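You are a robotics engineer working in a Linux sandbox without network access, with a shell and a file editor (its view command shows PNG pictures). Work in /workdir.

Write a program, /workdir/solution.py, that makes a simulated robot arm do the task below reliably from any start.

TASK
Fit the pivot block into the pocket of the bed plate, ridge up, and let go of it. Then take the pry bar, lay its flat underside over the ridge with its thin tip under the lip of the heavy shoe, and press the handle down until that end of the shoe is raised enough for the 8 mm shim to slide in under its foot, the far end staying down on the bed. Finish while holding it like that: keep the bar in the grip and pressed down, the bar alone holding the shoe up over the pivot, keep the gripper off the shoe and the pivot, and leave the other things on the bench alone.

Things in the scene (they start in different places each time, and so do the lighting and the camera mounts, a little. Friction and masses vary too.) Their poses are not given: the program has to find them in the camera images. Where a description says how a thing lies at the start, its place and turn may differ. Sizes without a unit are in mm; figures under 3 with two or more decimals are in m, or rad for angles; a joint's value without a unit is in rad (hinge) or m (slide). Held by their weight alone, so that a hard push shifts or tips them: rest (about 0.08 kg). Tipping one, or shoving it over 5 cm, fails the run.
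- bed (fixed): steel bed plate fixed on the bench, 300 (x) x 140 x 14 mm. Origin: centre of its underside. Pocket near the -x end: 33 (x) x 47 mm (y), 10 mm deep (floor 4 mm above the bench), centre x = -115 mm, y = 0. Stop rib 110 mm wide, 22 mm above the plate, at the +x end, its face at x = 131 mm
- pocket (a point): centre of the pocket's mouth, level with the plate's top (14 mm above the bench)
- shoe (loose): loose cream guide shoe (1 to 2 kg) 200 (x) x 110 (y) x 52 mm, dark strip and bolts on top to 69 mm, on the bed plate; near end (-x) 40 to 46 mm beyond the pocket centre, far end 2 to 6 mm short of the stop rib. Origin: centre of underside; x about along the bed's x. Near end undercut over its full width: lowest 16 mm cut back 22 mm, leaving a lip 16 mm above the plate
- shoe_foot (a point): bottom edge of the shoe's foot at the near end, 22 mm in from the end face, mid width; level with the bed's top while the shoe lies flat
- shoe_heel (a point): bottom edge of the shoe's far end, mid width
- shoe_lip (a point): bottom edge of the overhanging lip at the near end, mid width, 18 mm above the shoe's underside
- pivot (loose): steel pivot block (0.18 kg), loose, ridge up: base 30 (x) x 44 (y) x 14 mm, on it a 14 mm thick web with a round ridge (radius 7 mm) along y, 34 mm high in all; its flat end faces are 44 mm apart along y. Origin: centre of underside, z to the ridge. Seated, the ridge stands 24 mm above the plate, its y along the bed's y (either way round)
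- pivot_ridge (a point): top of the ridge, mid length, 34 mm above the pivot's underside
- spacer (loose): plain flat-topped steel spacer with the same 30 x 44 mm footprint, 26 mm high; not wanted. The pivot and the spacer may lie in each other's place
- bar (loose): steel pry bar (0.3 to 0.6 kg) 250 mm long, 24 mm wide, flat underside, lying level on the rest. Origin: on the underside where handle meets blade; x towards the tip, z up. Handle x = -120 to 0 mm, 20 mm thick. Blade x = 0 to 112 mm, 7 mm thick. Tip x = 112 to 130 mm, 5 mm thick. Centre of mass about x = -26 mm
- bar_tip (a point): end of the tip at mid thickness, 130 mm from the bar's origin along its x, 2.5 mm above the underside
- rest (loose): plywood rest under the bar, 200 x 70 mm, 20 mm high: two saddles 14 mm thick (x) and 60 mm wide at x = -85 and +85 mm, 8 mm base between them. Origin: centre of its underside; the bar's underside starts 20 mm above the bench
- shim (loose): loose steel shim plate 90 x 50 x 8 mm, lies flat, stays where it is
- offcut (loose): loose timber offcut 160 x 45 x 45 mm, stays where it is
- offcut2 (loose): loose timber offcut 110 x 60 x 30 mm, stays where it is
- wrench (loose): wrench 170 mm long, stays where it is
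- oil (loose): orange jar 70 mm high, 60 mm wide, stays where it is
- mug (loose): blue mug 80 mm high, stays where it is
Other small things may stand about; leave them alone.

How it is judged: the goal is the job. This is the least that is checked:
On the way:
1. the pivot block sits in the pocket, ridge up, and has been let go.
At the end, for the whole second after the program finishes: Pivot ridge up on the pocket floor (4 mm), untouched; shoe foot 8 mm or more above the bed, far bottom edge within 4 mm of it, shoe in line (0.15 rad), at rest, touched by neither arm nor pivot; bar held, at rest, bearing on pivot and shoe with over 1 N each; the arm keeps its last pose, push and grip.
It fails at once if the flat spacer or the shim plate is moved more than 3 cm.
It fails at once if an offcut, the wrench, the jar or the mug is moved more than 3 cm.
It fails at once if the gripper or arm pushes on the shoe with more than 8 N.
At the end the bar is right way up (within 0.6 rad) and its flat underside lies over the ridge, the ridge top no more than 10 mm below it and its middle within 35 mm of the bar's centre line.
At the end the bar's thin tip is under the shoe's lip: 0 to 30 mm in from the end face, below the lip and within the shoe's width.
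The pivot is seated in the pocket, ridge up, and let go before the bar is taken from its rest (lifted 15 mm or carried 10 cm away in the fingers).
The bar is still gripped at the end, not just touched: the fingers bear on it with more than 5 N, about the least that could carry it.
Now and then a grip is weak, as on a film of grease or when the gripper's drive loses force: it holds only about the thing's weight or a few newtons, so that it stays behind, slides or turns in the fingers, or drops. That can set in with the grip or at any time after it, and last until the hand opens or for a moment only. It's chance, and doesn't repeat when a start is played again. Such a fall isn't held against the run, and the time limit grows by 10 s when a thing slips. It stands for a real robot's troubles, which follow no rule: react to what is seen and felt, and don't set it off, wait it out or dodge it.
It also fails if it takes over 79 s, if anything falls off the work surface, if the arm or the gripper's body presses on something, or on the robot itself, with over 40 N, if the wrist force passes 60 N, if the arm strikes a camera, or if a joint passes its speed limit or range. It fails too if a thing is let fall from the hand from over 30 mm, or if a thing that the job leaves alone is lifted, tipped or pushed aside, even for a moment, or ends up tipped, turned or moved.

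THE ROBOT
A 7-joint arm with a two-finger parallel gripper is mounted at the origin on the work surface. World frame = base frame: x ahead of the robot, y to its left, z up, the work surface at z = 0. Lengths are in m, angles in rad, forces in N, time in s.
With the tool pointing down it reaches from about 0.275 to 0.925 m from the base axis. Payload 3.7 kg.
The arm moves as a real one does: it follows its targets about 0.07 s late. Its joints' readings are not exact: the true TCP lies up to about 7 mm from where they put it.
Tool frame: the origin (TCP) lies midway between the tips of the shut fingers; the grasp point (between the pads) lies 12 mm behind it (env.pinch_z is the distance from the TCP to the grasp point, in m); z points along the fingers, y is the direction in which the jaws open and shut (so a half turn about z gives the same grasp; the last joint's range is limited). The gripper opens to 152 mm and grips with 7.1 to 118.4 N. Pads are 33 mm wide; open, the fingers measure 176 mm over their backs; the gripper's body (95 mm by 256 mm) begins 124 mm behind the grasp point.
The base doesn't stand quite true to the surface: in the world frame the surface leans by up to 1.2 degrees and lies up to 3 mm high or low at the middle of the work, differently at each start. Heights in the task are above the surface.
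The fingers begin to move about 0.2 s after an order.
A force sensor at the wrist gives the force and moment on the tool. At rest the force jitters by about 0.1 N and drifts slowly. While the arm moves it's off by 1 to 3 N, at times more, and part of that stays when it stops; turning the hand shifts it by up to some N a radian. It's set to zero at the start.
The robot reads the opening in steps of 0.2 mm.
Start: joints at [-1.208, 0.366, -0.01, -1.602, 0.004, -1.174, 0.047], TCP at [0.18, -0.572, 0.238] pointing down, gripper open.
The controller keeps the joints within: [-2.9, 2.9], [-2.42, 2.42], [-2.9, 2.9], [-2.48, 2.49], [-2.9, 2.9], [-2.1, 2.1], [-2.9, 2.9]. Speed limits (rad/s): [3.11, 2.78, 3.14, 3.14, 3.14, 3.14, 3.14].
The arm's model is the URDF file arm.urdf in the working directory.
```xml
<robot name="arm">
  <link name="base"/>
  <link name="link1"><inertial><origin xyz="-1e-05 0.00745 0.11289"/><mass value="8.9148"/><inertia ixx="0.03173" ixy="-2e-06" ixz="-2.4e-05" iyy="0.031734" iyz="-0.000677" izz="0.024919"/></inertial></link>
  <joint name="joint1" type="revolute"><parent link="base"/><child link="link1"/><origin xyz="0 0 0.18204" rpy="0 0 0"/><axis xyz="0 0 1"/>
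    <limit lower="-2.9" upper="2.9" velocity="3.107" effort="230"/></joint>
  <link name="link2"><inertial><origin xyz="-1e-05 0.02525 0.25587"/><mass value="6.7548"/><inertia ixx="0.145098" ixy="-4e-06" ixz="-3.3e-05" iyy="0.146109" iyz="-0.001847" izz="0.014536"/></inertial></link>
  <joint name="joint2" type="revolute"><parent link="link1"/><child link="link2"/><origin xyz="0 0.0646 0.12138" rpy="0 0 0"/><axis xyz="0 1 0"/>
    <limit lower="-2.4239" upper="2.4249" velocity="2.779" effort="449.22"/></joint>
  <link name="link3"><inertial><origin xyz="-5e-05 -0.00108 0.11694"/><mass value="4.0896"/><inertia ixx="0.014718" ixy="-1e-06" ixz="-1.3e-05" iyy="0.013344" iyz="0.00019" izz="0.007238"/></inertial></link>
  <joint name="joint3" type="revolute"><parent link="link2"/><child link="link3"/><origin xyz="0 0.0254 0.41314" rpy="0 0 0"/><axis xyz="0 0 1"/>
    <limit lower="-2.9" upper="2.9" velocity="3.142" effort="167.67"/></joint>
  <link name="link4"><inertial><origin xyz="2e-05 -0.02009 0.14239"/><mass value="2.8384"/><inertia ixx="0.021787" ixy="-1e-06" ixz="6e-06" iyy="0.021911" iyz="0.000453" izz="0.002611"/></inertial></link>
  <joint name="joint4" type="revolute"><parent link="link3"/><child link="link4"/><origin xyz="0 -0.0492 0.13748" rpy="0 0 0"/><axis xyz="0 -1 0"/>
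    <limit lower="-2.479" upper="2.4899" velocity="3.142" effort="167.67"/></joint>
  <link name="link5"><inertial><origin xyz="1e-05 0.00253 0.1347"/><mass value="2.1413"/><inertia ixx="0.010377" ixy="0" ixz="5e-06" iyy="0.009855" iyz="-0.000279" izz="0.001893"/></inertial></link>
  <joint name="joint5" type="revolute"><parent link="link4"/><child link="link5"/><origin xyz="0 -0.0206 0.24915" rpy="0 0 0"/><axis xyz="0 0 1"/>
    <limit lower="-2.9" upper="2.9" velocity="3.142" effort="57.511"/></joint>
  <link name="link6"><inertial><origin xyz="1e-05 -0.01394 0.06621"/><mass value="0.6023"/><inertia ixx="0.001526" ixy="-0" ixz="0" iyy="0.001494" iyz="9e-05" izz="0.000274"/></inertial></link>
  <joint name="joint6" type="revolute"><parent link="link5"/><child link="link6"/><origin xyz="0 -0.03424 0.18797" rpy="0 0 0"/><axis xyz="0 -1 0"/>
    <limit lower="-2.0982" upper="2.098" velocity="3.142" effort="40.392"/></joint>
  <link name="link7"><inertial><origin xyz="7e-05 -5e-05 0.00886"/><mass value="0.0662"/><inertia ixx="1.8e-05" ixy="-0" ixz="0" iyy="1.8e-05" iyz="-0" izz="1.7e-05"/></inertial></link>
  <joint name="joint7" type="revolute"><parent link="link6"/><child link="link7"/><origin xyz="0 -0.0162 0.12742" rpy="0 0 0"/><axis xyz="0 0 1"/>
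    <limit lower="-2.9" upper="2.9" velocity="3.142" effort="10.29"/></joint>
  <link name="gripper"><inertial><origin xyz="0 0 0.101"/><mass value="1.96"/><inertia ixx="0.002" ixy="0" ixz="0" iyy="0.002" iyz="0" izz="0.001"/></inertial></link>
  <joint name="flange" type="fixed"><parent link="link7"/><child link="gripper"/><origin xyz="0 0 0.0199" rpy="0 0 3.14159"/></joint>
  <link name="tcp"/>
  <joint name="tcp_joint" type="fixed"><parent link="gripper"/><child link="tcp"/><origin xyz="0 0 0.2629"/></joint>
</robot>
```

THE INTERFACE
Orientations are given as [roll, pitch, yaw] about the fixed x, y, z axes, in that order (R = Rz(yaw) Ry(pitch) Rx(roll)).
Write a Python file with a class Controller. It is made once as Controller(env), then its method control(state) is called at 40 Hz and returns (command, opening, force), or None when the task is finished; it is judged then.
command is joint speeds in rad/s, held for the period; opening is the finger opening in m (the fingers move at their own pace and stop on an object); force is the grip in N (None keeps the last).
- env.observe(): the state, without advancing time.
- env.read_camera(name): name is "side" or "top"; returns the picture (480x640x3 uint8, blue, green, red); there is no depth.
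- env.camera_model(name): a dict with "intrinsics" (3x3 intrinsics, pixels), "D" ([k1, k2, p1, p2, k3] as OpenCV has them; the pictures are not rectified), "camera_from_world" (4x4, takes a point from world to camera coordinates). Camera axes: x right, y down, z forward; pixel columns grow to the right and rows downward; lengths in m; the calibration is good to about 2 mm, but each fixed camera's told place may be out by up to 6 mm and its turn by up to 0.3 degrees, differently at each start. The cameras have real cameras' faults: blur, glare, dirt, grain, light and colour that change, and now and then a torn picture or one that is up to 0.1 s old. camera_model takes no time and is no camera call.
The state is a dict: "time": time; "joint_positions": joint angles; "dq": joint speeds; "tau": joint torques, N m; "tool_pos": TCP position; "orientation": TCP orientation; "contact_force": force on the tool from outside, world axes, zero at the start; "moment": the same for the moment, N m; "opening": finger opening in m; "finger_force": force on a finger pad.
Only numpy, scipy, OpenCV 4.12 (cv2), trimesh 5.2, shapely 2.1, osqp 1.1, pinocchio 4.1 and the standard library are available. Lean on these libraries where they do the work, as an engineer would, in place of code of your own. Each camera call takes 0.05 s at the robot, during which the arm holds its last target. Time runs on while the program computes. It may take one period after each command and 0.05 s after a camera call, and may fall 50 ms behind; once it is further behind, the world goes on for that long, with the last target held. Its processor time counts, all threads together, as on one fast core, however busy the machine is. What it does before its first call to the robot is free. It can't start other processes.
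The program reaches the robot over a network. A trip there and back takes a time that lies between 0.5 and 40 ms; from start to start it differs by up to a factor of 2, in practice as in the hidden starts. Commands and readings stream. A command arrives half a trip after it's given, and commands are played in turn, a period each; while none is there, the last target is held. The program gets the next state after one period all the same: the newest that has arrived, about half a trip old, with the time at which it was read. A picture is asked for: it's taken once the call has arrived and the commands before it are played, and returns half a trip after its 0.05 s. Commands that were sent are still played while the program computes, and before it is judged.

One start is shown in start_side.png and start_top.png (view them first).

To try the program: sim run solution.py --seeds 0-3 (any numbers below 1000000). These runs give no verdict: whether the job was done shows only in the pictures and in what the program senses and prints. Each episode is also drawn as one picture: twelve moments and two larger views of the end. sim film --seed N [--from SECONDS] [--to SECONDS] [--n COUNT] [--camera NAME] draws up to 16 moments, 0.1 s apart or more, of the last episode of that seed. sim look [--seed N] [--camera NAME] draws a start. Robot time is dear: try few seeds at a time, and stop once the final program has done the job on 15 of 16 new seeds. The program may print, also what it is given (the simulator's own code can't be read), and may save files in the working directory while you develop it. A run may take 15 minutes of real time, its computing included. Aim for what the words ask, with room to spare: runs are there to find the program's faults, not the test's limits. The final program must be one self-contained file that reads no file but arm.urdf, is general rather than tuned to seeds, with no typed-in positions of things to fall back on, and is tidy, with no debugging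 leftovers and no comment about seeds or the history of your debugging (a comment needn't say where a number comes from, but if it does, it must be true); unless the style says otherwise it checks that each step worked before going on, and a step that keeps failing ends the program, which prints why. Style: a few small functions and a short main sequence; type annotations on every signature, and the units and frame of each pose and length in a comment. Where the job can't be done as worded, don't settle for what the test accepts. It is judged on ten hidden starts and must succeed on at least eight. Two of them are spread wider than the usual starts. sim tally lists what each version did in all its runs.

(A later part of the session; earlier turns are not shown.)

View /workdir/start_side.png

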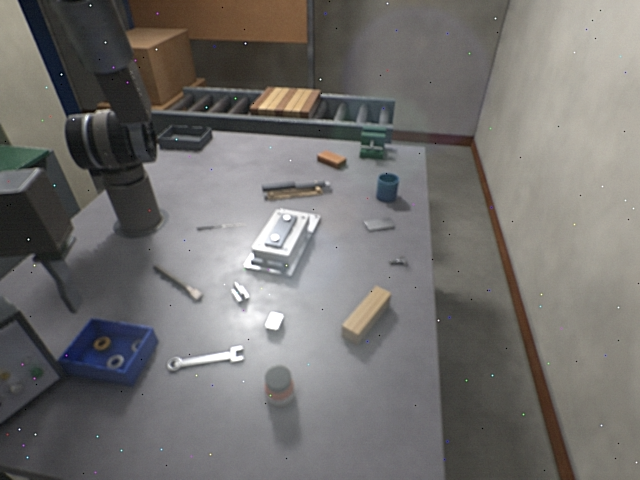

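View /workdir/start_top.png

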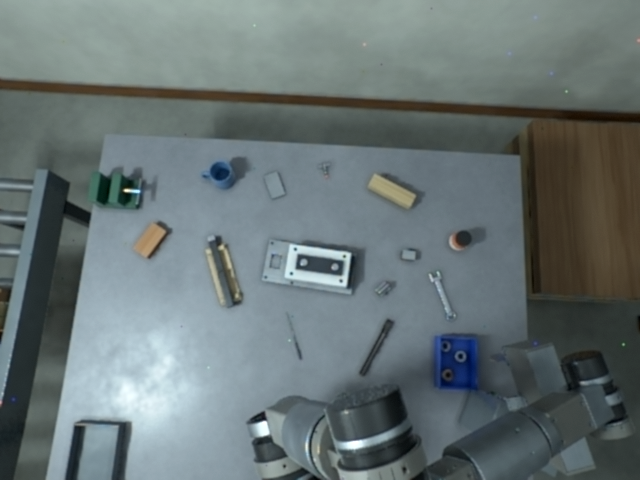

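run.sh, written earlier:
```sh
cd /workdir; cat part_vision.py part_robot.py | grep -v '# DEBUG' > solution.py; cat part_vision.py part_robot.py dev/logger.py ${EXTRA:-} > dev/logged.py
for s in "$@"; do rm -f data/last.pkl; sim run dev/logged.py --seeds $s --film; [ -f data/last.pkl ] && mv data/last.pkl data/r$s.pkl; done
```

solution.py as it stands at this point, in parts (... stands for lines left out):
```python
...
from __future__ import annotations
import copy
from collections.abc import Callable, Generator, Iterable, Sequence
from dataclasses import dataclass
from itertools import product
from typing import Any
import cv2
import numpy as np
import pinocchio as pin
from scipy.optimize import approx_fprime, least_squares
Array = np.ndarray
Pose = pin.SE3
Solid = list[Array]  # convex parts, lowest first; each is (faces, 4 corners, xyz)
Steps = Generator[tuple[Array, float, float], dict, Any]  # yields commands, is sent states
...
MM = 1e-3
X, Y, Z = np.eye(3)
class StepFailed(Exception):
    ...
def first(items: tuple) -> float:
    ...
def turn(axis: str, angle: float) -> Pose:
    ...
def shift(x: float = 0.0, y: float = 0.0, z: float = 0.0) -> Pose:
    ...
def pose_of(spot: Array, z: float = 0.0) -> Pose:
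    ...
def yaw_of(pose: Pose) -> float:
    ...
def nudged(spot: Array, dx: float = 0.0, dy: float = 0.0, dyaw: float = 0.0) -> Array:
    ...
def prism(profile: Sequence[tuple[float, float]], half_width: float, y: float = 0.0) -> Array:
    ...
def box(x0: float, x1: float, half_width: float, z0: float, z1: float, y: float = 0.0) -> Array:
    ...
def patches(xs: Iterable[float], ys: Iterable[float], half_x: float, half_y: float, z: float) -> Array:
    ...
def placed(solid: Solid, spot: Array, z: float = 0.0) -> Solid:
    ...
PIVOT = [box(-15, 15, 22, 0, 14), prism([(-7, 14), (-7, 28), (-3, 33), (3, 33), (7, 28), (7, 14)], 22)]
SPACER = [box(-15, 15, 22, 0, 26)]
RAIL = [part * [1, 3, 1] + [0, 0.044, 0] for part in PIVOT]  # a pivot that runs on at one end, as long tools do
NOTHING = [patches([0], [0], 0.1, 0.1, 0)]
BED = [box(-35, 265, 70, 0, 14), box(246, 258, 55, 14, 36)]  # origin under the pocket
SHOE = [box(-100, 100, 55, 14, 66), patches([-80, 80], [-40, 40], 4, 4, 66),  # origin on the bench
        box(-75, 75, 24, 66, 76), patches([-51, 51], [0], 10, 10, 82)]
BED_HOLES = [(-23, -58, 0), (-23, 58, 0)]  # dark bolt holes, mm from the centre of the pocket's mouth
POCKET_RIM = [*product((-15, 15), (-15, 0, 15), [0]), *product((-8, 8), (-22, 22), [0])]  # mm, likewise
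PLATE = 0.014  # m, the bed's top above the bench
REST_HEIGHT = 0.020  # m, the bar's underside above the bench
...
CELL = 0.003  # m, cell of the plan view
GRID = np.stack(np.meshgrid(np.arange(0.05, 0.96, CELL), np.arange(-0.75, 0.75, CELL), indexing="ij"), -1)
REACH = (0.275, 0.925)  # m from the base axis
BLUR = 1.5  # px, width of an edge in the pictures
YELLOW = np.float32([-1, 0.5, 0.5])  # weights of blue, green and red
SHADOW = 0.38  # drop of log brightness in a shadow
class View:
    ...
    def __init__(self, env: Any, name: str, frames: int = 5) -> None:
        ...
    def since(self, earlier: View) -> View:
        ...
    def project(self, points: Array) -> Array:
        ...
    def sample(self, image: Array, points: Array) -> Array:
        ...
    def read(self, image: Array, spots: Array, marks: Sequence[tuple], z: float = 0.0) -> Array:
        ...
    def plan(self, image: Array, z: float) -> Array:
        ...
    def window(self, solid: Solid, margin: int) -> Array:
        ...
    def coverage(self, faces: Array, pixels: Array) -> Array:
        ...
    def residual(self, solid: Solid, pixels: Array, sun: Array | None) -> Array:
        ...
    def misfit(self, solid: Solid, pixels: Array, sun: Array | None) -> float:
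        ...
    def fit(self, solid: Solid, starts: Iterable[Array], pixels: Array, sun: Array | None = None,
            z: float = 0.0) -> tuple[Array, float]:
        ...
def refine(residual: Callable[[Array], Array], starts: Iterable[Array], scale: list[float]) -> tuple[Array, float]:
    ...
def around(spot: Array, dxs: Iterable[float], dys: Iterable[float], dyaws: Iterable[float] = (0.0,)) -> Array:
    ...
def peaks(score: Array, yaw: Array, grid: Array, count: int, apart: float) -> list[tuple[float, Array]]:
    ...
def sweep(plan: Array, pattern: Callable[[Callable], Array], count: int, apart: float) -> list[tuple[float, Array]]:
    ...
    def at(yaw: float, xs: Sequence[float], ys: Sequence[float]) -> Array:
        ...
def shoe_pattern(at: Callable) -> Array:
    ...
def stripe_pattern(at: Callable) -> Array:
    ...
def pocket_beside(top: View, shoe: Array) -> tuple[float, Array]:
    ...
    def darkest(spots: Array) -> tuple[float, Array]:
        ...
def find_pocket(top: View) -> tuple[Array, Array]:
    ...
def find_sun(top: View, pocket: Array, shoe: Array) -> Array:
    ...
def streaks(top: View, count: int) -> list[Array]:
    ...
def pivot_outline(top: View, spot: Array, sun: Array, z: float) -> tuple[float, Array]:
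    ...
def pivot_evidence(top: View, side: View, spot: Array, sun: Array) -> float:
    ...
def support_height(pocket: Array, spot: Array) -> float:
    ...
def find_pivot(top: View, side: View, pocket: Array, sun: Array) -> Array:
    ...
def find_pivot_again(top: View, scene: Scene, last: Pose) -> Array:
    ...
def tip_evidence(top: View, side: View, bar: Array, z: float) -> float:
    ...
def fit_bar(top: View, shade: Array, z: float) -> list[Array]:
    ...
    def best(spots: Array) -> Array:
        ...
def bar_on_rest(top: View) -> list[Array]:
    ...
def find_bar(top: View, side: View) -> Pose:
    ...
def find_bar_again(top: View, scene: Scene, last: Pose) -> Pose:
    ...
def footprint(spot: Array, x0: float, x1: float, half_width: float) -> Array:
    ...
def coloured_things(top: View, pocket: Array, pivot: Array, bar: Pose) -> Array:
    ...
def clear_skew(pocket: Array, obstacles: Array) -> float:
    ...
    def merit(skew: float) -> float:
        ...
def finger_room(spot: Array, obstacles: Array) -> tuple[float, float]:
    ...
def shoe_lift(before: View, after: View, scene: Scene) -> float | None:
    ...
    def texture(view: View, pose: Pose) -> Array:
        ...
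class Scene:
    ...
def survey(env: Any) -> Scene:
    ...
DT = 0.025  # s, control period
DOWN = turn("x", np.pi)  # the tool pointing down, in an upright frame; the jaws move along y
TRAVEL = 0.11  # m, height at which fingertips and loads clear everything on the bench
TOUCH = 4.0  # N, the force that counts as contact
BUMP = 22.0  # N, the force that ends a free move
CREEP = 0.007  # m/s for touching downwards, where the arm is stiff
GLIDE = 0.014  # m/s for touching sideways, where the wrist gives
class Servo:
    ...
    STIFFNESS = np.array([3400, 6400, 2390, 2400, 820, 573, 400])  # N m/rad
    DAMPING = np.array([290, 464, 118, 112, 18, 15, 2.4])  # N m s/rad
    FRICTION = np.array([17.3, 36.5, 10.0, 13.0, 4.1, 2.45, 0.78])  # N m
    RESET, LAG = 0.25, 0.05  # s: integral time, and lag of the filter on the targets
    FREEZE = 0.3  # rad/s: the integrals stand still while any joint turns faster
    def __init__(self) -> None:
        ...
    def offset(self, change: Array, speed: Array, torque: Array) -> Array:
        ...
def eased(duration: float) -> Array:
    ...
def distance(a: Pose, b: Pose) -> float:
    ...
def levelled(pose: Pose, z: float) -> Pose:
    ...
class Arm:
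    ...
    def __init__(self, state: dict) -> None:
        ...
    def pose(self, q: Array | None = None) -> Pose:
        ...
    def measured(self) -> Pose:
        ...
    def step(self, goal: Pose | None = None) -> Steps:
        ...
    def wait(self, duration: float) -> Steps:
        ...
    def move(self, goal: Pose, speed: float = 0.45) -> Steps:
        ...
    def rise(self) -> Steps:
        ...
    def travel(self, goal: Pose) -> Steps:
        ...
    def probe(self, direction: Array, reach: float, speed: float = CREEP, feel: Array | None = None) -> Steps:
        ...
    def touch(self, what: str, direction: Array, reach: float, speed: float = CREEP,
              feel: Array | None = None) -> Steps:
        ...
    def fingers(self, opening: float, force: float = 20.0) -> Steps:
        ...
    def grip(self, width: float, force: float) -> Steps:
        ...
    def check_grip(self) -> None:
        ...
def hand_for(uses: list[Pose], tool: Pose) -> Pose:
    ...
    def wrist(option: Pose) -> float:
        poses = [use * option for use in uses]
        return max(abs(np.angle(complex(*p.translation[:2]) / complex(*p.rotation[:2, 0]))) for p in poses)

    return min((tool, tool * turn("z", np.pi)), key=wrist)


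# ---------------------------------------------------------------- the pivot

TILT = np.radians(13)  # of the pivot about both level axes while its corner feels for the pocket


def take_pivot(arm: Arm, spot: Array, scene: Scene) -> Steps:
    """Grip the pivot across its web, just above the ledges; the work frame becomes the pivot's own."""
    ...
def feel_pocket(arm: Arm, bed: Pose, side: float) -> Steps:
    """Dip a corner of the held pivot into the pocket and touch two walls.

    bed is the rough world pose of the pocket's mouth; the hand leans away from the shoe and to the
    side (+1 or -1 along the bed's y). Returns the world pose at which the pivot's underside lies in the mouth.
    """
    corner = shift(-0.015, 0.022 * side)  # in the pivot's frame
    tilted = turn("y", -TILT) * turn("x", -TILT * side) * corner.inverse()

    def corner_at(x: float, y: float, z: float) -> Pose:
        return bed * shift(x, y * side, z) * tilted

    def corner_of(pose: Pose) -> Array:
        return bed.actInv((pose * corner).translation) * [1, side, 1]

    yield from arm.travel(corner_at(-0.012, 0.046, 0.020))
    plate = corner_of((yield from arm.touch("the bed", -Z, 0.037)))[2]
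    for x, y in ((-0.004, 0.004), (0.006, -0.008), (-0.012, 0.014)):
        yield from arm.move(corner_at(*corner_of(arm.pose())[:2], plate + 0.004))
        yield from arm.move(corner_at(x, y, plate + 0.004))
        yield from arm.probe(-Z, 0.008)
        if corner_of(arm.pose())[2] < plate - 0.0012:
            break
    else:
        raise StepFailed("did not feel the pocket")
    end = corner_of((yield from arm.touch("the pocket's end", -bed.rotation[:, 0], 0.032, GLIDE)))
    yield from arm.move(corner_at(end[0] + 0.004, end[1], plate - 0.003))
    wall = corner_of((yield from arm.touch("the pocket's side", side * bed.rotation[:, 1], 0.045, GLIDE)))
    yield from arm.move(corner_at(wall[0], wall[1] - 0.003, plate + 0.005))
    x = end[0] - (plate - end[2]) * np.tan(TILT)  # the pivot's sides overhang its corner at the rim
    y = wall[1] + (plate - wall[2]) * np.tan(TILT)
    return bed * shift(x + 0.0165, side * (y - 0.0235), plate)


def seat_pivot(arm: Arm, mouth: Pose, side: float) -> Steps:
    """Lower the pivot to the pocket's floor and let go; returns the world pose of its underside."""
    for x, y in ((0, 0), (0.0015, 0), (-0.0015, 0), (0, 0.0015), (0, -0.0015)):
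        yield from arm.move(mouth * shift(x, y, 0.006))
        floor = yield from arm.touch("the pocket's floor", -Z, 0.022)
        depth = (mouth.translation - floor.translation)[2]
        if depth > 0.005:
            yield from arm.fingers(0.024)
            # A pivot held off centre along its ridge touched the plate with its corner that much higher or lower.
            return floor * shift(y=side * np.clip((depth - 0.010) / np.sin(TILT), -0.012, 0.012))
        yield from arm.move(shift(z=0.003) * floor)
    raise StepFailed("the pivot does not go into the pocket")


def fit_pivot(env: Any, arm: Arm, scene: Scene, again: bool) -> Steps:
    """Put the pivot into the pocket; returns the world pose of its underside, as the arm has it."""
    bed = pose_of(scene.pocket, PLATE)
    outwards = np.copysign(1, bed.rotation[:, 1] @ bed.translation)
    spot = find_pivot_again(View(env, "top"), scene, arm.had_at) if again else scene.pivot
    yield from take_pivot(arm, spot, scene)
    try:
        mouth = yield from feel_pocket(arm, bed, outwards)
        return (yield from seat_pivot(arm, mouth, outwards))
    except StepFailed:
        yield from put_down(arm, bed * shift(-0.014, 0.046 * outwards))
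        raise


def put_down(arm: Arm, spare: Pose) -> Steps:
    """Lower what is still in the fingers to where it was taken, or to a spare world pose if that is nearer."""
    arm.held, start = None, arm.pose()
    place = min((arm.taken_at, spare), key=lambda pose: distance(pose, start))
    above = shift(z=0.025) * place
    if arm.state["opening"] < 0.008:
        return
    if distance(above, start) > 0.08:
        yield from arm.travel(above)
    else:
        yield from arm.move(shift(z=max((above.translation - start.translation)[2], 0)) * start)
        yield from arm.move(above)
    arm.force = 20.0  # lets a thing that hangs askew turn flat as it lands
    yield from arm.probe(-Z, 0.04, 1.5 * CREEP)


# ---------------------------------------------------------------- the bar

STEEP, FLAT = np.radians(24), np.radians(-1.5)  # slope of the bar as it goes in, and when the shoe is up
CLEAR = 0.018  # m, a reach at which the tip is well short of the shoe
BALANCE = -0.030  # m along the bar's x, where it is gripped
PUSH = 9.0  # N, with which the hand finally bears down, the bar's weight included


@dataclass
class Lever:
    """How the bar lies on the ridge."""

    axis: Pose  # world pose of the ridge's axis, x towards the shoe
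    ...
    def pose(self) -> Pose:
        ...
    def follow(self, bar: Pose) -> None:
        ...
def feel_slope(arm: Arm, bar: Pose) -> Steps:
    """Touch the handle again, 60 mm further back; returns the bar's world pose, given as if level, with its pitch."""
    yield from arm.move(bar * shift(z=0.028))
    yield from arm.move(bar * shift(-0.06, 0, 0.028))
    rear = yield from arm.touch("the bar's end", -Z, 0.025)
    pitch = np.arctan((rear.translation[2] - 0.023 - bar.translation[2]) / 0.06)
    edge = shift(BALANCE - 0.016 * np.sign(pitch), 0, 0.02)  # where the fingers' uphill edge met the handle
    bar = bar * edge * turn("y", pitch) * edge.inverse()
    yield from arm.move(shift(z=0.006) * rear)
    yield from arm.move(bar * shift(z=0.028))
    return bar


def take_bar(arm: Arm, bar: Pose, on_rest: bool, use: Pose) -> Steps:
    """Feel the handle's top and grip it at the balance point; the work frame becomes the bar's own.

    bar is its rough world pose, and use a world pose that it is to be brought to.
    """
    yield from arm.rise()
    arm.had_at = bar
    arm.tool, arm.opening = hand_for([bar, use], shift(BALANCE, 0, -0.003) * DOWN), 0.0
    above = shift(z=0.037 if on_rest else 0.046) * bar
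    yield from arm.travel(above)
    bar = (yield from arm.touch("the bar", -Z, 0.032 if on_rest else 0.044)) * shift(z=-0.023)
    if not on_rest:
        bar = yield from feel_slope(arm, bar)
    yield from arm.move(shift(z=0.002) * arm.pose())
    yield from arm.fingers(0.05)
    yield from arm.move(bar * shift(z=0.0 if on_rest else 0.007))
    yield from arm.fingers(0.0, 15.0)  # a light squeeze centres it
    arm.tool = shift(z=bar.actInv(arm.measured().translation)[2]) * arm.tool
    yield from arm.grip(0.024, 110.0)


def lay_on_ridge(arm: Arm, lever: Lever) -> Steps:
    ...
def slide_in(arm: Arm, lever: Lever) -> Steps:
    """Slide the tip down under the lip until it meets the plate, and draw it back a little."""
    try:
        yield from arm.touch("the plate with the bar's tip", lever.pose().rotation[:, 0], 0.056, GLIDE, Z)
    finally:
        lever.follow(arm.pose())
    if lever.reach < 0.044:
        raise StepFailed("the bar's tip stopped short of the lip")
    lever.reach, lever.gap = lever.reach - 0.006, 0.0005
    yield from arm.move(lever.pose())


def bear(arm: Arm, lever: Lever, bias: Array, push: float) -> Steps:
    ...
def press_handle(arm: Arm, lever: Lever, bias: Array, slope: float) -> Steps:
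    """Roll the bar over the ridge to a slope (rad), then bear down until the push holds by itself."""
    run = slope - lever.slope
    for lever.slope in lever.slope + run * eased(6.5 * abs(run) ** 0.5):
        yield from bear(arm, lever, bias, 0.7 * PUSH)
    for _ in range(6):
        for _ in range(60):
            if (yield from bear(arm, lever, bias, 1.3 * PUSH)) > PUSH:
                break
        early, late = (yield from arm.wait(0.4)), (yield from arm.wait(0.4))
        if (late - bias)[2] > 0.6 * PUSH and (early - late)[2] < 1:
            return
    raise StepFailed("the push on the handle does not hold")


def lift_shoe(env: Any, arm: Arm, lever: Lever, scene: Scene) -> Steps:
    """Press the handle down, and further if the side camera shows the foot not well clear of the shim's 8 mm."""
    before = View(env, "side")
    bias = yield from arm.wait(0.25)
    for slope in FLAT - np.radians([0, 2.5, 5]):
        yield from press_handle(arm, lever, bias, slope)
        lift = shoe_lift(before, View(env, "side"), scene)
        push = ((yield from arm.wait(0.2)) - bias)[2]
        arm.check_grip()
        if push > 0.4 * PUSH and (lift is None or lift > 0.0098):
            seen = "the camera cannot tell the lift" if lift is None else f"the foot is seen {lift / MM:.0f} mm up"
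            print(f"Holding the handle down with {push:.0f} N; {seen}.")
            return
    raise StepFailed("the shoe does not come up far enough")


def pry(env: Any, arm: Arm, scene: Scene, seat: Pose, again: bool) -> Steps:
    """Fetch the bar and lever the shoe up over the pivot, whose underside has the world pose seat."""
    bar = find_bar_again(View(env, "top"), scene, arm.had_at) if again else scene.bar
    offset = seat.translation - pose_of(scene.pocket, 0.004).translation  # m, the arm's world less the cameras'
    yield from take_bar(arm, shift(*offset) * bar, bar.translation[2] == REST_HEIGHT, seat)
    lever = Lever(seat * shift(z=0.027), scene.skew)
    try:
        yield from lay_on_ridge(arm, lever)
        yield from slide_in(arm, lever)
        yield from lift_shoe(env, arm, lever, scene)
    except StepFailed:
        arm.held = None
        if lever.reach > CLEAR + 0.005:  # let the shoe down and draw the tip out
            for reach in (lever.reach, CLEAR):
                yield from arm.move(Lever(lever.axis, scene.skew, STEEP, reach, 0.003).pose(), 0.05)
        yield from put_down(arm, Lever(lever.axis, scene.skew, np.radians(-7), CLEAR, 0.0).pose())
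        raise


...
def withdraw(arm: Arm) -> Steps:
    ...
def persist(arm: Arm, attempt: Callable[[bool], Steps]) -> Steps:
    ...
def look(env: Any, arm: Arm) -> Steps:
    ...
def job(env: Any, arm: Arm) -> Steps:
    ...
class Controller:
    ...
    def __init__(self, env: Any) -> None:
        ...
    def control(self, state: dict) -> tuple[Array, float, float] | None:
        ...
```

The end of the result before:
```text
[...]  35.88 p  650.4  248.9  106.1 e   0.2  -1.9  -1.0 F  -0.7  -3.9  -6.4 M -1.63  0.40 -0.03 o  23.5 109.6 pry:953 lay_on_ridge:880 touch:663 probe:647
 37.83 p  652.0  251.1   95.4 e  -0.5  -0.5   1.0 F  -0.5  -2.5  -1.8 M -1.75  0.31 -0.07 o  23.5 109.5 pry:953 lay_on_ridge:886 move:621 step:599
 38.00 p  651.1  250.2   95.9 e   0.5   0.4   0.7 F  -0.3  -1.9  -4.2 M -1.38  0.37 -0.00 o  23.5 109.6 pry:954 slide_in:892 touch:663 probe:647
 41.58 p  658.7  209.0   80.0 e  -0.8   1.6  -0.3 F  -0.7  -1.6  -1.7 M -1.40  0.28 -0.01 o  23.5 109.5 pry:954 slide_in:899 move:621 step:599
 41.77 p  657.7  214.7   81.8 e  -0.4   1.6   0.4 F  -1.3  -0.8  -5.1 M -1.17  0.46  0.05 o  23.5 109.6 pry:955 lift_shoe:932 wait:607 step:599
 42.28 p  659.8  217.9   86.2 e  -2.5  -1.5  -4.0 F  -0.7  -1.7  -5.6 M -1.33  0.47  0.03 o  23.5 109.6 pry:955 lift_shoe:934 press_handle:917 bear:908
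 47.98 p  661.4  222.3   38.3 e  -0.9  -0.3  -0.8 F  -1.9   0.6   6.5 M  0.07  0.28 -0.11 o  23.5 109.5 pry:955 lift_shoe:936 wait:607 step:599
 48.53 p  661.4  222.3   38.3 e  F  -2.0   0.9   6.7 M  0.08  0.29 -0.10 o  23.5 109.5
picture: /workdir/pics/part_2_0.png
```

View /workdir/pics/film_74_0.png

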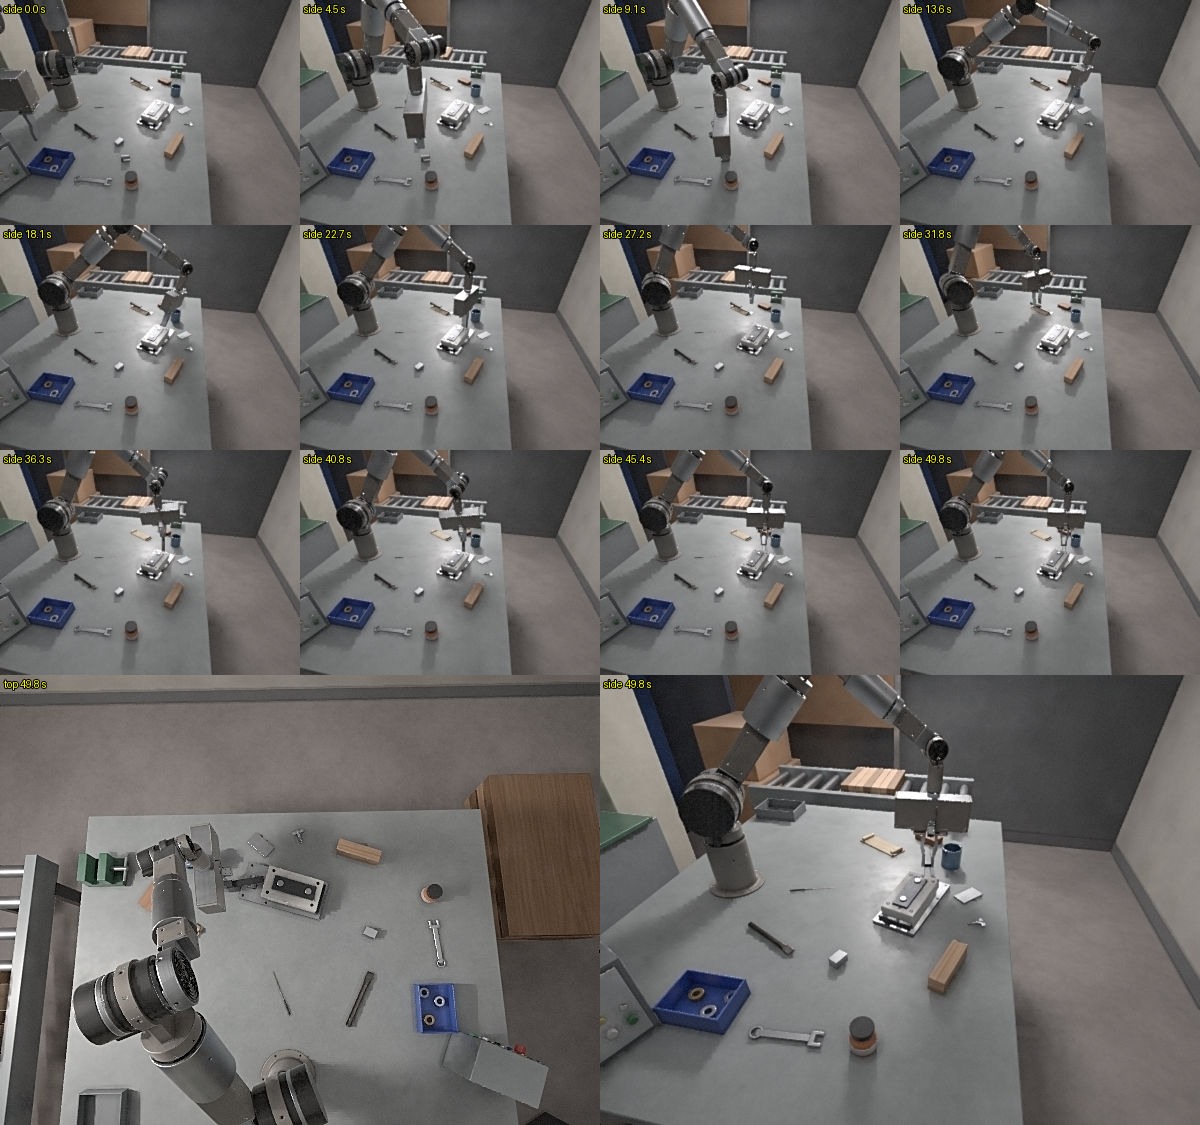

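```bash
cd /workdir && python3 - <<'E'
s=open('part_robot.py').read()
def rep(a,b):
    global s
    assert s.count(a)==1,a
    s=s.replace(a,b)
rep('''    before = View(env, "side")
    bias = yield from arm.wait(0.25)
''','''    bias = yield from arm.wait(0.3)
    before = View(env, "side")
''')
rep('''    run = slope - lever.slope
    for lever.slope in lever.slope + run * eased(6.5 * abs(run) ** 0.5):
        yield from bear''','''    start, run = lever.slope, slope - lever.slope
    for share in eased(6.5 * abs(run) ** 0.5):
        lever.slope = start + share * run
        yield from bear''')
rep('''        arm.held = None
        if lever.reach > CLEAR + 0.005:  # let the shoe down and draw the tip out
            for reach in (lever.reach, CLEAR):
                yield from arm.move(Lever(lever.axis, scene.skew, STEEP, reach, 0.003).pose(), 0.05)
        yield from put_down(arm, Lever(lever.axis, scene.skew, np.radians(-7), CLEAR, 0.0).pose())
''','''        yield from back_out(arm, lever)
''')
rep('''def pry(''','''def back_out(arm: Arm, lever: Lever) -> Steps:
    """Let the shoe down, draw the tip out, and lay the bar on its rest or with its tip on the ridge."""
    arm.held = None
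    if lever.reach > CLEAR + 0.005:
        for reach in (lever.reach, CLEAR):
            yield from arm.move(Lever(lever.axis, lever.skew, STEEP, reach, 0.003).pose(), 0.05)
    yield from put_down(arm, Lever(lever.axis, lever.skew, np.radians(-7), CLEAR, 0.0).pose())


def pry(''')
# put_down belongs with the shared helpers
a=s.index('def put_down');b=s.index('# ---------------------------------------------------------------- the bar')
pd=s[a:b];s=s[:a]+s[b:]
k='# ---------------------------------------------------------------- the pivot'
s=s.replace(k,pd+k)
rep("BALANCE = -0.030  # m along the bar's x, where it is gripped\n","BALANCE = -0.030  # m along the bar's x, where it is gripped\nDEEP = 0.023  # m, how far the fingertips reach down past the top of the 20 mm handle\n")
rep("rear.translation[2] - 0.023 -","rear.translation[2] - DEEP -")
rep("* shift(z=-0.023)","* shift(z=-DEEP)")
rep("shift(BALANCE, 0, -0.003)","shift(BALANCE, 0, 0.020 - DEEP)")
rep("    yield from arm.move(bar * shift(z=0.028))\n    yield from arm.move(bar * shift(-0.06, 0, 0.028))","    yield from arm.move(bar * shift(z=DEEP + 0.005))\n    yield from arm.move(bar * shift(-0.06, 0, DEEP + 0.005))")
rep("bar * shift(z=0.028))","bar * shift(z=DEEP + 0.005))")
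rep('''"""Touch the handle again, 60 mm further back; returns the bar's world pose, given as if level, with its pitch."""''','''"""Touch the handle again 60 mm further back; returns the bar's level world pose corrected for its pitch."""''')
rep("    lever = Lever(seat * shift(z=0.027), scene.skew)","    lever = Lever(seat * shift(z=0.027), scene.skew)  # the ridge's axis is 27 mm above the pivot's underside")
rep("    for x, y in ((-0.004, 0.004), (0.006, -0.008), (-0.012, 0.014)):","    for x, y in ((-0.004, 0.004), (0.006, -0.008), (-0.012, 0.014)):  # m in the bed frame, places to dip")
rep("(0, 0.0015), (0, -0.0015)):","(0, 0.0015), (0, -0.0015)):  # m from the mouth's centre")
rep("        yield from put_down(arm, bed * shift(-0.014, 0.046 * outwards))","        yield from put_down(arm, bed * shift(-0.014, 0.046 * outwards))  # on the plate beside the pocket")
rep("    if lever.reach < 0.044:","    if lever.reach < 0.044:  # at the steep slope the plate lies about 58 mm down from the ridge")
rep("    def corner_at(x: float, y: float, z: float) -> Pose:\n","    def corner_at(x: float, y: float, z: float) -> Pose:  # m in the bed frame, y towards the chosen side\n")
open('part_robot.py','w').write(s)
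E
bash dev/run.sh; awk 'length>120{print FILENAME": "FNR": "length}' solution.py; python3 -m pyflakes solution.py 2>&1 | head; wc -l solution.py; sed -n '/^# -* the arm/,$p' solution.py
```

```text
1021 solution.py
# ---------------------------------------------------------------- the arm

DT = 0.025  # s, control period
DOWN = turn("x", np.pi)  # the tool pointing down, in an upright frame; the jaws move along y
TRAVEL = 0.11  # m, height at which fingertips and loads clear everything on the bench
TOUCH = 4.0  # N, the force that counts as contact
BUMP = 22.0  # N, the force that ends a free move
GLITCH = 0.6  # s, a dip in the pads' force that slow moves ignore; their touches show any slip
CREEP = 0.007  # m/s for touching downwards, where the arm is stiff
GLIDE = 0.014  # m/s for touching sideways, where the wrist gives


class Servo:
    """Offsets to the joint targets that make the joints' PID loops overcome friction at once.

    Without them a joint stands still for some millimetres of travel whenever it turns round.
    The constants were fitted to the joint torques of slow moves.
    """

    STIFFNESS = np.array([3400, 6400, 2390, 2400, 820, 573, 400])  # N m/rad
    DAMPING = np.array([290, 464, 118, 112, 18, 15, 2.4])  # N m s/rad
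    FRICTION = np.array([17.3, 36.5, 10.0, 13.0, 4.1, 2.45, 0.78])  # N m
    RESET, LAG = 0.25, 0.05  # s: integral time, and lag of the filter on the targets
    FREEZE = 0.3  # rad/s: the integrals stand still while any joint turns faster

    def __init__(self) -> None:
        self.load = np.zeros((6, 7))  # torque against friction as a share of it: the last periods, newest first
        self.filtered, self.owed = np.zeros(7), np.zeros(7)  # offset (rad); torque the integral has yet to take (N m)

    def offset(self, change: Array, speed: Array, torque: Array) -> Array:
        """Offset (rad) for a change of target (rad), given joint speeds (rad/s) and torques less gravity (N m)."""
        surprise = np.clip(torque / self.FRICTION, -1, 1) - self.load[2:5].mean(0)
        steady = (np.abs(speed) < 0.004) & (np.ptp(self.load, axis=0) < 0.3)
        self.load = np.clip(self.load + 0.5 * steady * surprise, -1, 1)
        load = np.clip(self.load[0] + change / 2e-4, -1, 1)
        self.owed += (load - self.load[0]) * self.FRICTION
        self.load = np.vstack([load, self.load[:-1]])
        last, integral = self.filtered, self.STIFFNESS * DT / self.RESET * (np.abs(speed).max() < self.FREEZE)
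        self.filtered = (self.owed + self.DAMPING / DT * last) / (self.DAMPING / DT + self.STIFFNESS + integral)
        self.owed -= integral * self.filtered
        return self.filtered + self.LAG / DT * (self.filtered - last) * 0.8


def eased(duration: float) -> Array:
    """Minimum-jerk progress from 0 to 1, one value for each period of the duration (s)."""
    t = np.linspace(0, 1, round(duration / DT) + 1)[1:]
    return t ** 3 * (10 - 15 * t + 6 * t * t)


def distance(a: Pose, b: Pose) -> float:
    """Distance (m) between the origins of two poses."""
    return float(np.linalg.norm(a.translation - b.translation))


def levelled(pose: Pose, z: float) -> Pose:
    """The upright world pose above or below the given one, at height z (m)."""
    return pose_of(np.r_[pose.translation[:2], yaw_of(pose)], z)


class Arm:
    """Cartesian moves of a work frame fixed to the tool: the fingertips, or the thing they hold."""

    def __init__(self, state: dict) -> None:
        self.model = pin.buildModelFromUrdf("arm.urdf")
        self.data, self.tcp = self.model.createData(), self.model.getFrameId("tcp")
        self.state, self.q = state, np.array(state["joint_positions"])  # q: joint targets
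        self.servo, self.sent = Servo(), self.q  # sent: the targets with the servo's offsets
        self.opening, self.force = state["opening"], 20.0  # m and N, as ordered
        self.tool = DOWN  # pose of the TCP in the work frame
        self.lookout = shift(z=0.05) * self.pose()  # world pose of the hand, out of the cameras' way
        self.taken_at = self.had_at = self.pose()  # world poses of the held thing: when gripped, when last felt
        self.held = None  # m, width of the thing in the grip while that is sound
        self.slack = 0.0  # s for which the pads have felt less than the ordered grip

    def pose(self, q: Array | None = None) -> Pose:
        """World pose of the work frame at joint angles q, by default the targets."""
        pin.framesForwardKinematics(self.model, self.data, self.q if q is None else q)
        return self.data.oMf[self.tcp] * self.tool.inverse()

    def measured(self) -> Pose:
        """World pose of the work frame by the joint readings."""
        return self.pose(np.array(self.state["joint_positions"]))

    def step(self, goal: Pose | None = None) -> Steps:
        """One period, steering the work frame to a world pose or holding still."""
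        change = np.zeros(7)
        if goal is not None:
            now, goal = self.pose() * self.tool, goal * self.tool
            error = np.r_[goal.translation - now.translation, pin.log3(goal.rotation @ now.rotation.T)]
            if np.linalg.norm(error[:3]) > 0.06:
                raise StepFailed("the arm cannot reach the pose")
            jacobian = pin.computeFrameJacobian(self.model, self.data, self.q, self.tcp, pin.LOCAL_WORLD_ALIGNED)
            jacobian[:, 2] = 0  # joint 3 stays put, which keeps the elbow up
            change = np.linalg.lstsq(jacobian, error, rcond=1e-3)[0]
            change /= max(1.0, np.max(np.abs(change) / (0.7 * DT * self.model.velocityLimit)))
        if np.any(np.abs(self.q + change) > self.model.upperPositionLimit - 0.04):
            raise StepFailed("a joint would pass its range")
        self.q = self.q + change
        torque = self.state["tau"] - pin.computeGeneralizedGravity(self.model, self.data, self.q)
        last, self.sent = self.sent, self.q + self.servo.offset(change, self.state["dq"], torque)
        self.state = yield (self.sent - last) / DT, self.opening, self.force
        if self.state["finger_force"] > 0.5 and self.state["opening"] > 0.008:
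            self.had_at = self.pose()
        self.slack = self.slack + DT if self.state["finger_force"] < 0.85 * self.force else 0.0

    def wait(self, duration: float) -> Steps:
        """Hold still (s); return the mean force (N, world axes) over the last 0.1 s."""
        forces = []
        for _ in range(round(duration / DT)):
            yield from self.step()
            forces.append(self.state["contact_force"])
        return np.mean(forces[-4:], axis=0)

    def move(self, goal: Pose, speed: float = 0.45) -> Steps:
        """Smooth move round the base to a world pose, at a mean speed (m/s) of at most the one given."""
        start, bias = self.pose(), self.state["contact_force"]
        here, there = complex(*start.translation[:2]), complex(*goal.translation[:2])
        swing, spin = np.angle(there / here), pin.log3(start.rotation.T @ goal.rotation)
        if abs(spin[2]) > 1 and abs(self.q[6] + swing - spin[2]) > 2.8:  # the last joint has to go the long way
            spin *= 1 - 2 * np.pi / np.linalg.norm(spin)
        length, angle = distance(start, goal), max(np.linalg.norm(spin), abs(swing), abs(swing - spin[2]))
        for s in eased(max(length / speed, 2.1 * length ** 0.5, angle, 1.2 * angle ** 0.5, 0.15)):
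            point, z = here * (there / here) ** s, (1 - s) * start.translation[2] + s * goal.translation[2]
            yield from self.step(Pose(start.rotation @ pin.exp3(s * spin), np.array([point.real, point.imag, z])))
            if np.linalg.norm(self.state["contact_force"]) > np.linalg.norm(bias) + BUMP:
                yield from self.step(self.measured())
                raise StepFailed("the hand ran into something")
        yield from self.step(goal)
        self.check_grip()

    def rise(self) -> Steps:
        """Go straight up to the travel height and turn upright."""
        start = self.pose()
        if start.translation[2] < TRAVEL - 0.001:
            yield from self.move(levelled(start, TRAVEL))

    def travel(self, goal: Pose) -> Steps:
        """Go to a world pose over everything on the bench."""
        yield from self.rise()
        yield from self.move(levelled(goal, max(TRAVEL, goal.translation[2])))
        yield from self.move(goal)

    def probe(self, direction: Array, reach: float, speed: float = CREEP, feel: Array | None = None) -> Steps:
        """Advance along a world direction by up to reach (m), at speed (m/s), until something resists.

        Returns the measured world pose of the work frame at the contact, and eases off; None if nothing is met.
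        feel is the direction of the expected force; by default it opposes the motion.
        """
        feel = -direction if feel is None else feel
        start, bias = self.pose(), (yield from self.wait(0.25))
        trim = np.zeros(3)  # m, holds the joint readings on the line
        for gone in np.arange(0, reach + 4 * speed * DT, speed * DT):
            yield from self.step(shift(*direction * min(gone, reach) + trim) * start)
            force, stray = self.state["contact_force"] - bias, self.measured().translation - start.translation
            if force @ feel > TOUCH or np.linalg.norm(force) > 3 * TOUCH:
                contact = self.measured()
                yield from self.step(shift(*direction * (stray @ direction - 0.001) + trim) * start)
                return contact
            trim -= 0.05 * (stray - direction * (stray @ direction))
            self.check_grip(GLITCH)
        return None

    def touch(self, what: str, direction: Array, reach: float, speed: float = CREEP,
              feel: Array | None = None) -> Steps:
        """A probe that has to find the thing named."""
        contact = yield from self.probe(direction, reach, speed, feel)
        if contact is None:
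            raise StepFailed(f"did not feel {what}")
        return contact

    def fingers(self, opening: float, force: float = 20.0) -> Steps:
        """Order an opening (m) and grip (N), wait until the fingers stop, and return the opening."""
        self.held, self.opening, self.force = None, opening, force
        readings = []
        while len(readings) < 12 or np.ptp(readings[-4:]) > 0.0003 and len(readings) < 120:
            yield from self.step()
            readings.append(self.state["opening"])
        return readings[-1]

    def grip(self, width: float, force: float) -> Steps:
        """Close on a thing of the given width (m) with the given force (N), and check that it is held."""
        self.taken_at = self.pose()
        yield from self.fingers(0.0, force)
        self.held = width
        self.check_grip()

    def check_grip(self, glitch: float = 0.0) -> None:
        """Fail, once, if the held thing is gone or askew, or has been weakly gripped for longer than a glitch (s)."""
        opening, force = self.state["opening"], self.state["finger_force"]
        if self.held is not None and (abs(opening - self.held) > 0.0025 or self.slack > glitch):
            self.held = None
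            raise StepFailed(f"the grip is unsound, with {force:.0f} N at {opening / MM:.1f} mm")


def hand_for(uses: list[Pose], tool: Pose) -> Pose:
    """The tool pose in the work frame, or its half turn: whichever keeps the wrist further from its stops."""
    def wrist(option: Pose) -> float:
        poses = [use * option for use in uses]
        return max(abs(np.angle(complex(*p.translation[:2]) / complex(*p.rotation[:2, 0]))) for p in poses)

    return min((tool, tool * turn("z", np.pi)), key=wrist)


def put_down(arm: Arm, spare: Pose) -> Steps:
    """Lower what is still in the fingers to where it was taken, or to a spare world pose if that is nearer."""
    arm.held, start = None, arm.pose()
    place = min((arm.taken_at, spare), key=lambda pose: distance(pose, start))
    above = shift(z=0.025) * place
    if arm.state["opening"] < 0.008:
        return
    if distance(above, start) > 0.08:
        yield from arm.travel(above)
    else:
        yield from arm.move(shift(z=max((above.translation - start.translation)[2], 0)) * start)
        yield from arm.move(above)
    arm.force = 20.0  # lets a thing that hangs askew turn flat as it lands
    yield from arm.probe(-Z, 0.04, 1.5 * CREEP)


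# ---------------------------------------------------------------- the pivot

TILT = np.radians(13)  # of the pivot about both level axes while its corner feels for the pocket


def take_pivot(arm: Arm, spot: Array, scene: Scene) -> Steps:
    """Grip the pivot across its web, just above the ledges; the work frame becomes the pivot's own."""
    spot = nudged(spot, dyaw=np.pi * (np.cos(spot[2] - scene.pocket[2]) < 0))
    opening, aside = finger_room(spot, scene.obstacles)
    pivot = pose_of(nudged(spot, aside), support_height(scene.pocket, spot))
    arm.tool = hand_for([pivot, pose_of(scene.pocket)], shift(z=0.016) * turn("z", np.pi / 2) * DOWN)
    arm.opening, arm.had_at = opening, pivot
    yield from arm.travel(shift(z=0.022) * pivot)
    width = 0.0
    for step in (0.012, 0.008, 0.008):
        contact = yield from arm.probe(-Z if width < 0.014 else Z, step)  # down to the web, or up from the base
        width = yield from arm.fingers(0.0, 12.0)  # a light squeeze centres it
        if abs(width - 0.014) < 0.003:
            break
        yield from arm.fingers(opening)
        if contact is not None:  # the finger that kept away from an obstacle came down on the ridge
            yield from arm.move(arm.pose() * shift(-0.008 * np.sign(aside)))
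    else:
        raise StepFailed("the pivot is not between the fingers")
    yield from arm.fingers(0.019)
    ledges = yield from arm.touch("the pivot's ledges", -Z, 0.026)
    yield from arm.move(levelled(arm.pose(), ledges.translation[2] + 0.002))
    yield from arm.grip(0.014, 90.0)


def feel_pocket(arm: Arm, bed: Pose, side: float) -> Steps:
    """Dip a corner of the held pivot into the pocket and touch two walls.

    bed is the rough world pose of the pocket's mouth; the hand leans away from the shoe and to the
    side (+1 or -1 along the bed's y). Returns the world pose at which the pivot's underside lies in the mouth.
    """
    corner = shift(-0.015, 0.022 * side)  # in the pivot's frame
    tilted = turn("y", -TILT) * turn("x", -TILT * side) * corner.inverse()

    def corner_at(x: float, y: float, z: float) -> Pose:  # m in the bed frame, y towards the chosen side
        return bed * shift(x, y * side, z) * tilted

    def corner_of(pose: Pose) -> Array:
        return bed.actInv((pose * corner).translation) * [1, side, 1]

    yield from arm.travel(corner_at(-0.012, 0.046, 0.020))
    plate = corner_of((yield from arm.touch("the bed", -Z, 0.037)))[2]
    for x, y in ((-0.004, 0.004), (0.006, -0.008), (-0.012, 0.014)):  # m in the bed frame, places to dip
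        yield from arm.move(corner_at(*corner_of(arm.pose())[:2], plate + 0.004))
        yield from arm.move(corner_at(x, y, plate + 0.004))
        yield from arm.probe(-Z, 0.008)
        if corner_of(arm.pose())[2] < plate - 0.0012:
            break
    else:
        raise StepFailed("did not feel the pocket")
    end = corner_of((yield from arm.touch("the pocket's end", -bed.rotation[:, 0], 0.032, GLIDE)))
    yield from arm.move(corner_at(end[0] + 0.004, end[1], plate - 0.003))
    wall = corner_of((yield from arm.touch("the pocket's side", side * bed.rotation[:, 1], 0.045, GLIDE)))
    yield from arm.move(corner_at(wall[0], wall[1] - 0.003, plate + 0.005))
    x = end[0] - (plate - end[2]) * np.tan(TILT)  # the pivot's sides overhang its corner at the rim
    y = wall[1] + (plate - wall[2]) * np.tan(TILT)
    return bed * shift(x + 0.0165, side * (y - 0.0235), plate)


def seat_pivot(arm: Arm, mouth: Pose, side: float) -> Steps:
    """Lower the pivot to the pocket's floor and let go; returns the world pose of its underside."""
    for x, y in ((0, 0), (0.0015, 0), (-0.0015, 0), (0, 0.0015), (0, -0.0015)):  # m from the mouth's centre
        yield from arm.move(mouth * shift(x, y, 0.006))
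        floor = yield from arm.touch("the pocket's floor", -Z, 0.022)
        depth = (mouth.translation - floor.translation)[2]
        if depth > 0.005:
            yield from arm.fingers(0.024)
            # A pivot held off centre along its ridge touched the plate with its corner that much higher or lower.
            return floor * shift(y=side * np.clip((depth - 0.010) / np.sin(TILT), -0.012, 0.012))
        yield from arm.move(shift(z=0.003) * floor)
    raise StepFailed("the pivot does not go into the pocket")


def fit_pivot(env: Any, arm: Arm, scene: Scene, again: bool) -> Steps:
    """Put the pivot into the pocket; returns the world pose of its underside, as the arm has it."""
    bed = pose_of(scene.pocket, PLATE)
    outwards = np.copysign(1, bed.rotation[:, 1] @ bed.translation)
    spot = find_pivot_again(View(env, "top"), scene, arm.had_at) if again else scene.pivot
    yield from take_pivot(arm, spot, scene)
    try:
        mouth = yield from feel_pocket(arm, bed, outwards)
        return (yield from seat_pivot(arm, mouth, outwards))
    except StepFailed:
        yield from put_down(arm, bed * shift(-0.014, 0.046 * outwards))  # on the plate beside the pocket
        raise


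# ---------------------------------------------------------------- the bar

STEEP, FLAT = np.radians(24), np.radians(-1.5)  # slope of the bar as it goes in, and when the shoe is up
CLEAR = 0.018  # m, a reach at which the tip is well short of the shoe
BALANCE = -0.030  # m along the bar's x, where it is gripped
DEEP = 0.023  # m, how far the fingertips reach down past the top of the 20 mm handle
PUSH = 9.0  # N, with which the hand finally bears down, the bar's weight included


@dataclass
class Lever:
    """How the bar lies on the ridge."""

    axis: Pose  # world pose of the ridge's axis, x towards the shoe
    skew: float  # rad, of the bar to the bed
    slope: float = STEEP  # rad, tip down
    reach: float = CLEAR  # m, of the tip's leading corner beyond the line of contact at the steep slope
    gap: float = 0.010  # m of air under the bar

    def pose(self) -> Pose:
        """World pose of the bar, which rolls on the ridge as the slope changes."""
        length = (self.reach + 0.007 * (STEEP - self.slope) - 0.012 * abs(np.sin(self.skew))) / np.cos(self.skew)
        contact = self.axis * turn("y", self.slope) * shift(z=0.007 + self.gap)
        return contact * turn("z", self.skew) * shift(x=length - 0.130)

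    def follow(self, bar: Pose) -> None:
        """Set the reach and gap to those of a world pose of the bar at the present slope."""
        along, _, up = (self.axis * turn("y", self.slope)).rotation.T @ (bar.translation - self.pose().translation)
        self.reach, self.gap = self.reach + along, self.gap + up


def feel_slope(arm: Arm, bar: Pose) -> Steps:
    """Touch the handle again 60 mm further back; returns the bar's level world pose corrected for its pitch."""
    yield from arm.move(bar * shift(z=DEEP + 0.005))
    yield from arm.move(bar * shift(-0.06, 0, DEEP + 0.005))
    rear = yield from arm.touch("the bar's end", -Z, 0.025)
    pitch = np.arctan((rear.translation[2] - DEEP - bar.translation[2]) / 0.06)
    edge = shift(BALANCE - 0.016 * np.sign(pitch), 0, 0.02)  # where the fingers' uphill edge met the handle
    bar = bar * edge * turn("y", pitch) * edge.inverse()
    yield from arm.move(shift(z=0.006) * rear)
    yield from arm.move(bar * shift(z=DEEP + 0.005))
    return bar


def take_bar(arm: Arm, bar: Pose, on_rest: bool, use: Pose) -> Steps:
    """Feel the handle's top and grip it at the balance point; the work frame becomes the bar's own.

    bar is its rough world pose, and use a world pose that it is to be brought to.
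    """
    yield from arm.rise()
    arm.had_at = bar
    arm.tool, arm.opening = hand_for([bar, use], shift(BALANCE, 0, 0.020 - DEEP) * DOWN), 0.0
    above = shift(z=0.037 if on_rest else 0.046) * bar
    yield from arm.travel(above)
    bar = (yield from arm.touch("the bar", -Z, 0.032 if on_rest else 0.044)) * shift(z=-DEEP)
    if not on_rest:
        bar = yield from feel_slope(arm, bar)
    yield from arm.move(shift(z=0.002) * arm.pose())
    yield from arm.fingers(0.05)
    if on_rest:
        yield from arm.move(bar)
    else:  # there is no telling what lies beside it
        yield from arm.probe(-bar.rotation[:, 2], bar.actInv(arm.pose().translation)[2] - 0.006, 1.3 * CREEP)
    yield from arm.fingers(0.0, 15.0)  # a light squeeze centres it
    arm.tool = shift(z=bar.actInv(arm.measured().translation)[2]) * arm.tool
    yield from arm.grip(0.024, 110.0)


def lay_on_ridge(arm: Arm, lever: Lever) -> Steps:
    """Bring the blade down on the ridge, short of the shoe, and correct the lever's geometry by the touch."""
    yield from arm.travel(lever.pose() * shift(-0.012))
    yield from arm.move(lever.pose())
    lever.follow((yield from arm.touch("the ridge", -lever.pose().rotation[:, 2], 0.022)))
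    # One touch cannot tell the ridge's height from the bar's pitch in the fingers, so each takes half the error.
    pitch = lever.gap / 2 / (0.130 - lever.reach - BALANCE)
    arm.tool = shift(BALANCE) * turn("y", -pitch) * shift(-BALANCE) * arm.tool
    lever.axis, lever.gap = shift(z=lever.gap / 2 / np.cos(STEEP)) * lever.axis, 0.001
    yield from arm.move(lever.pose())


def slide_in(arm: Arm, lever: Lever) -> Steps:
    """Slide the tip down under the lip until it meets the plate, and draw it back a little."""
    try:
        yield from arm.touch("the plate with the bar's tip", lever.pose().rotation[:, 0], 0.056, GLIDE, Z)
    finally:
        lever.follow(arm.pose())
    if lever.reach < 0.044:  # at the steep slope the plate lies about 58 mm down from the ridge
        raise StepFailed("the bar's tip stopped short of the lip")
    lever.reach, lever.gap = lever.reach - 0.006, 0.0005
    yield from arm.move(lever.pose())


def bear(arm: Arm, lever: Lever, bias: Array, push: float) -> Steps:
    """One period of keeping the bar on the ridge with a push (N) beyond the bias; returns the push felt."""
    felt = (arm.state["contact_force"] - bias)[2]
    lever.gap += np.clip((felt - push) * 0.0003, -0.003, 0.005) * DT
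    if abs(lever.gap) > 0.008:
        raise StepFailed("the bar gives way in the fingers")
    yield from arm.step(lever.pose())
    arm.check_grip(GLITCH)
    return felt


def press_handle(arm: Arm, lever: Lever, bias: Array, slope: float) -> Steps:
    """Roll the bar over the ridge to a slope (rad), then bear down until the push holds by itself."""
    start, run = lever.slope, slope - lever.slope
    for share in eased(6.5 * abs(run) ** 0.5):
        lever.slope = start + share * run
        yield from bear(arm, lever, bias, 0.7 * PUSH)
    for _ in range(6):
        for _ in range(60):
            if (yield from bear(arm, lever, bias, 1.3 * PUSH)) > PUSH:
                break
        early, late = (yield from arm.wait(0.4)), (yield from arm.wait(0.4))
        if (late - bias)[2] > 0.6 * PUSH and (early - late)[2] < 1:
            return
    raise StepFailed("the push on the handle does not hold")


def lift_shoe(env: Any, arm: Arm, lever: Lever, scene: Scene) -> Steps:
    """Press the handle down, and further if the side camera shows the foot not well clear of the shim's 8 mm."""
    bias = yield from arm.wait(0.3)
    before = View(env, "side")
    for slope in FLAT - np.radians([0, 2.5, 5]):
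        yield from press_handle(arm, lever, bias, slope)
        lift = shoe_lift(before, View(env, "side"), scene)
        push = ((yield from arm.wait(0.2)) - bias)[2]
        arm.check_grip()
        if push > 0.4 * PUSH and (lift is None or lift > 0.0098):
            seen = "the camera cannot tell the lift" if lift is None else f"the foot is seen {lift / MM:.0f} mm up"
            print(f"Holding the handle down with {push:.0f} N; {seen}.")
            return
    raise StepFailed("the shoe does not come up far enough")


def back_out(arm: Arm, lever: Lever) -> Steps:
    """Let the shoe down, draw the tip out, and lay the bar on its rest or with its tip on the ridge."""
    arm.held = None
    if lever.reach > CLEAR + 0.005:
        for reach in (lever.reach, CLEAR):
            yield from arm.move(Lever(lever.axis, lever.skew, STEEP, reach, 0.003).pose(), 0.05)
    yield from put_down(arm, Lever(lever.axis, lever.skew, np.radians(-7), CLEAR, 0.0).pose())


def pry(env: Any, arm: Arm, scene: Scene, seat: Pose, again: bool) -> Steps:
    """Fetch the bar and lever the shoe up over the pivot, whose underside has the world pose seat."""
    bar = find_bar_again(View(env, "top"), scene, arm.had_at) if again else scene.bar
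    offset = seat.translation - pose_of(scene.pocket, 0.004).translation  # m, the arm's world less the cameras'
    yield from take_bar(arm, shift(*offset) * bar, bar.translation[2] == REST_HEIGHT, seat)
    lever = Lever(seat * shift(z=0.027), scene.skew)  # the ridge's axis is 27 mm above the pivot's underside
    try:
        yield from lay_on_ridge(arm, lever)
        yield from slide_in(arm, lever)
        yield from lift_shoe(env, arm, lever, scene)
    except StepFailed:
        yield from back_out(arm, lever)
        raise


# ---------------------------------------------------------------- the job

def withdraw(arm: Arm) -> Steps:
    """Let go and take the hand out of the cameras' way."""
    yield from arm.fingers(min(arm.state["opening"] + 0.012, 0.06))
    arm.tool = DOWN
    yield from arm.travel(arm.lookout)
    yield from arm.wait(0.2)


def persist(arm: Arm, attempt: Callable[[bool], Steps]) -> Steps:
    """Run attempt(again) up to three times, withdrawing for a new look after a failure."""
    for again in (False, True):
        try:
            return (yield from attempt(again))
        except StepFailed as failure:
            print(f"Trying again: {failure}.")
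            yield from withdraw(arm)
    return (yield from attempt(True))


def look(env: Any, arm: Arm) -> Steps:
    """Survey the bench from the lookout."""
    yield from arm.move(arm.lookout)
    yield from arm.wait(0.15)
    return survey(env)


def job(env: Any, arm: Arm) -> Steps:
    """The whole task."""
    scene = yield from persist(arm, lambda again: look(env, arm))
    seat = yield from persist(arm, lambda again: fit_pivot(env, arm, scene, again))
    yield from persist(arm, lambda again: pry(env, arm, scene, seat, again))


class Controller:
    """Runs the job, one command a period."""

    def __init__(self, env: Any) -> None:
        self.env, self.steps = env, None

    def control(self, state: dict) -> tuple[Array, float, float] | None:
        """Joint speeds (rad/s), opening (m) and grip (N), or None at the end."""
        try:
            if self.steps is None:
                self.steps = job(self.env, Arm(state))
                return next(self.steps)
            return self.steps.send(state)
        except StepFailed as failure:
            print(f"Stopped: {failure}.")
        except StopIteration:
            pass
        return None
```

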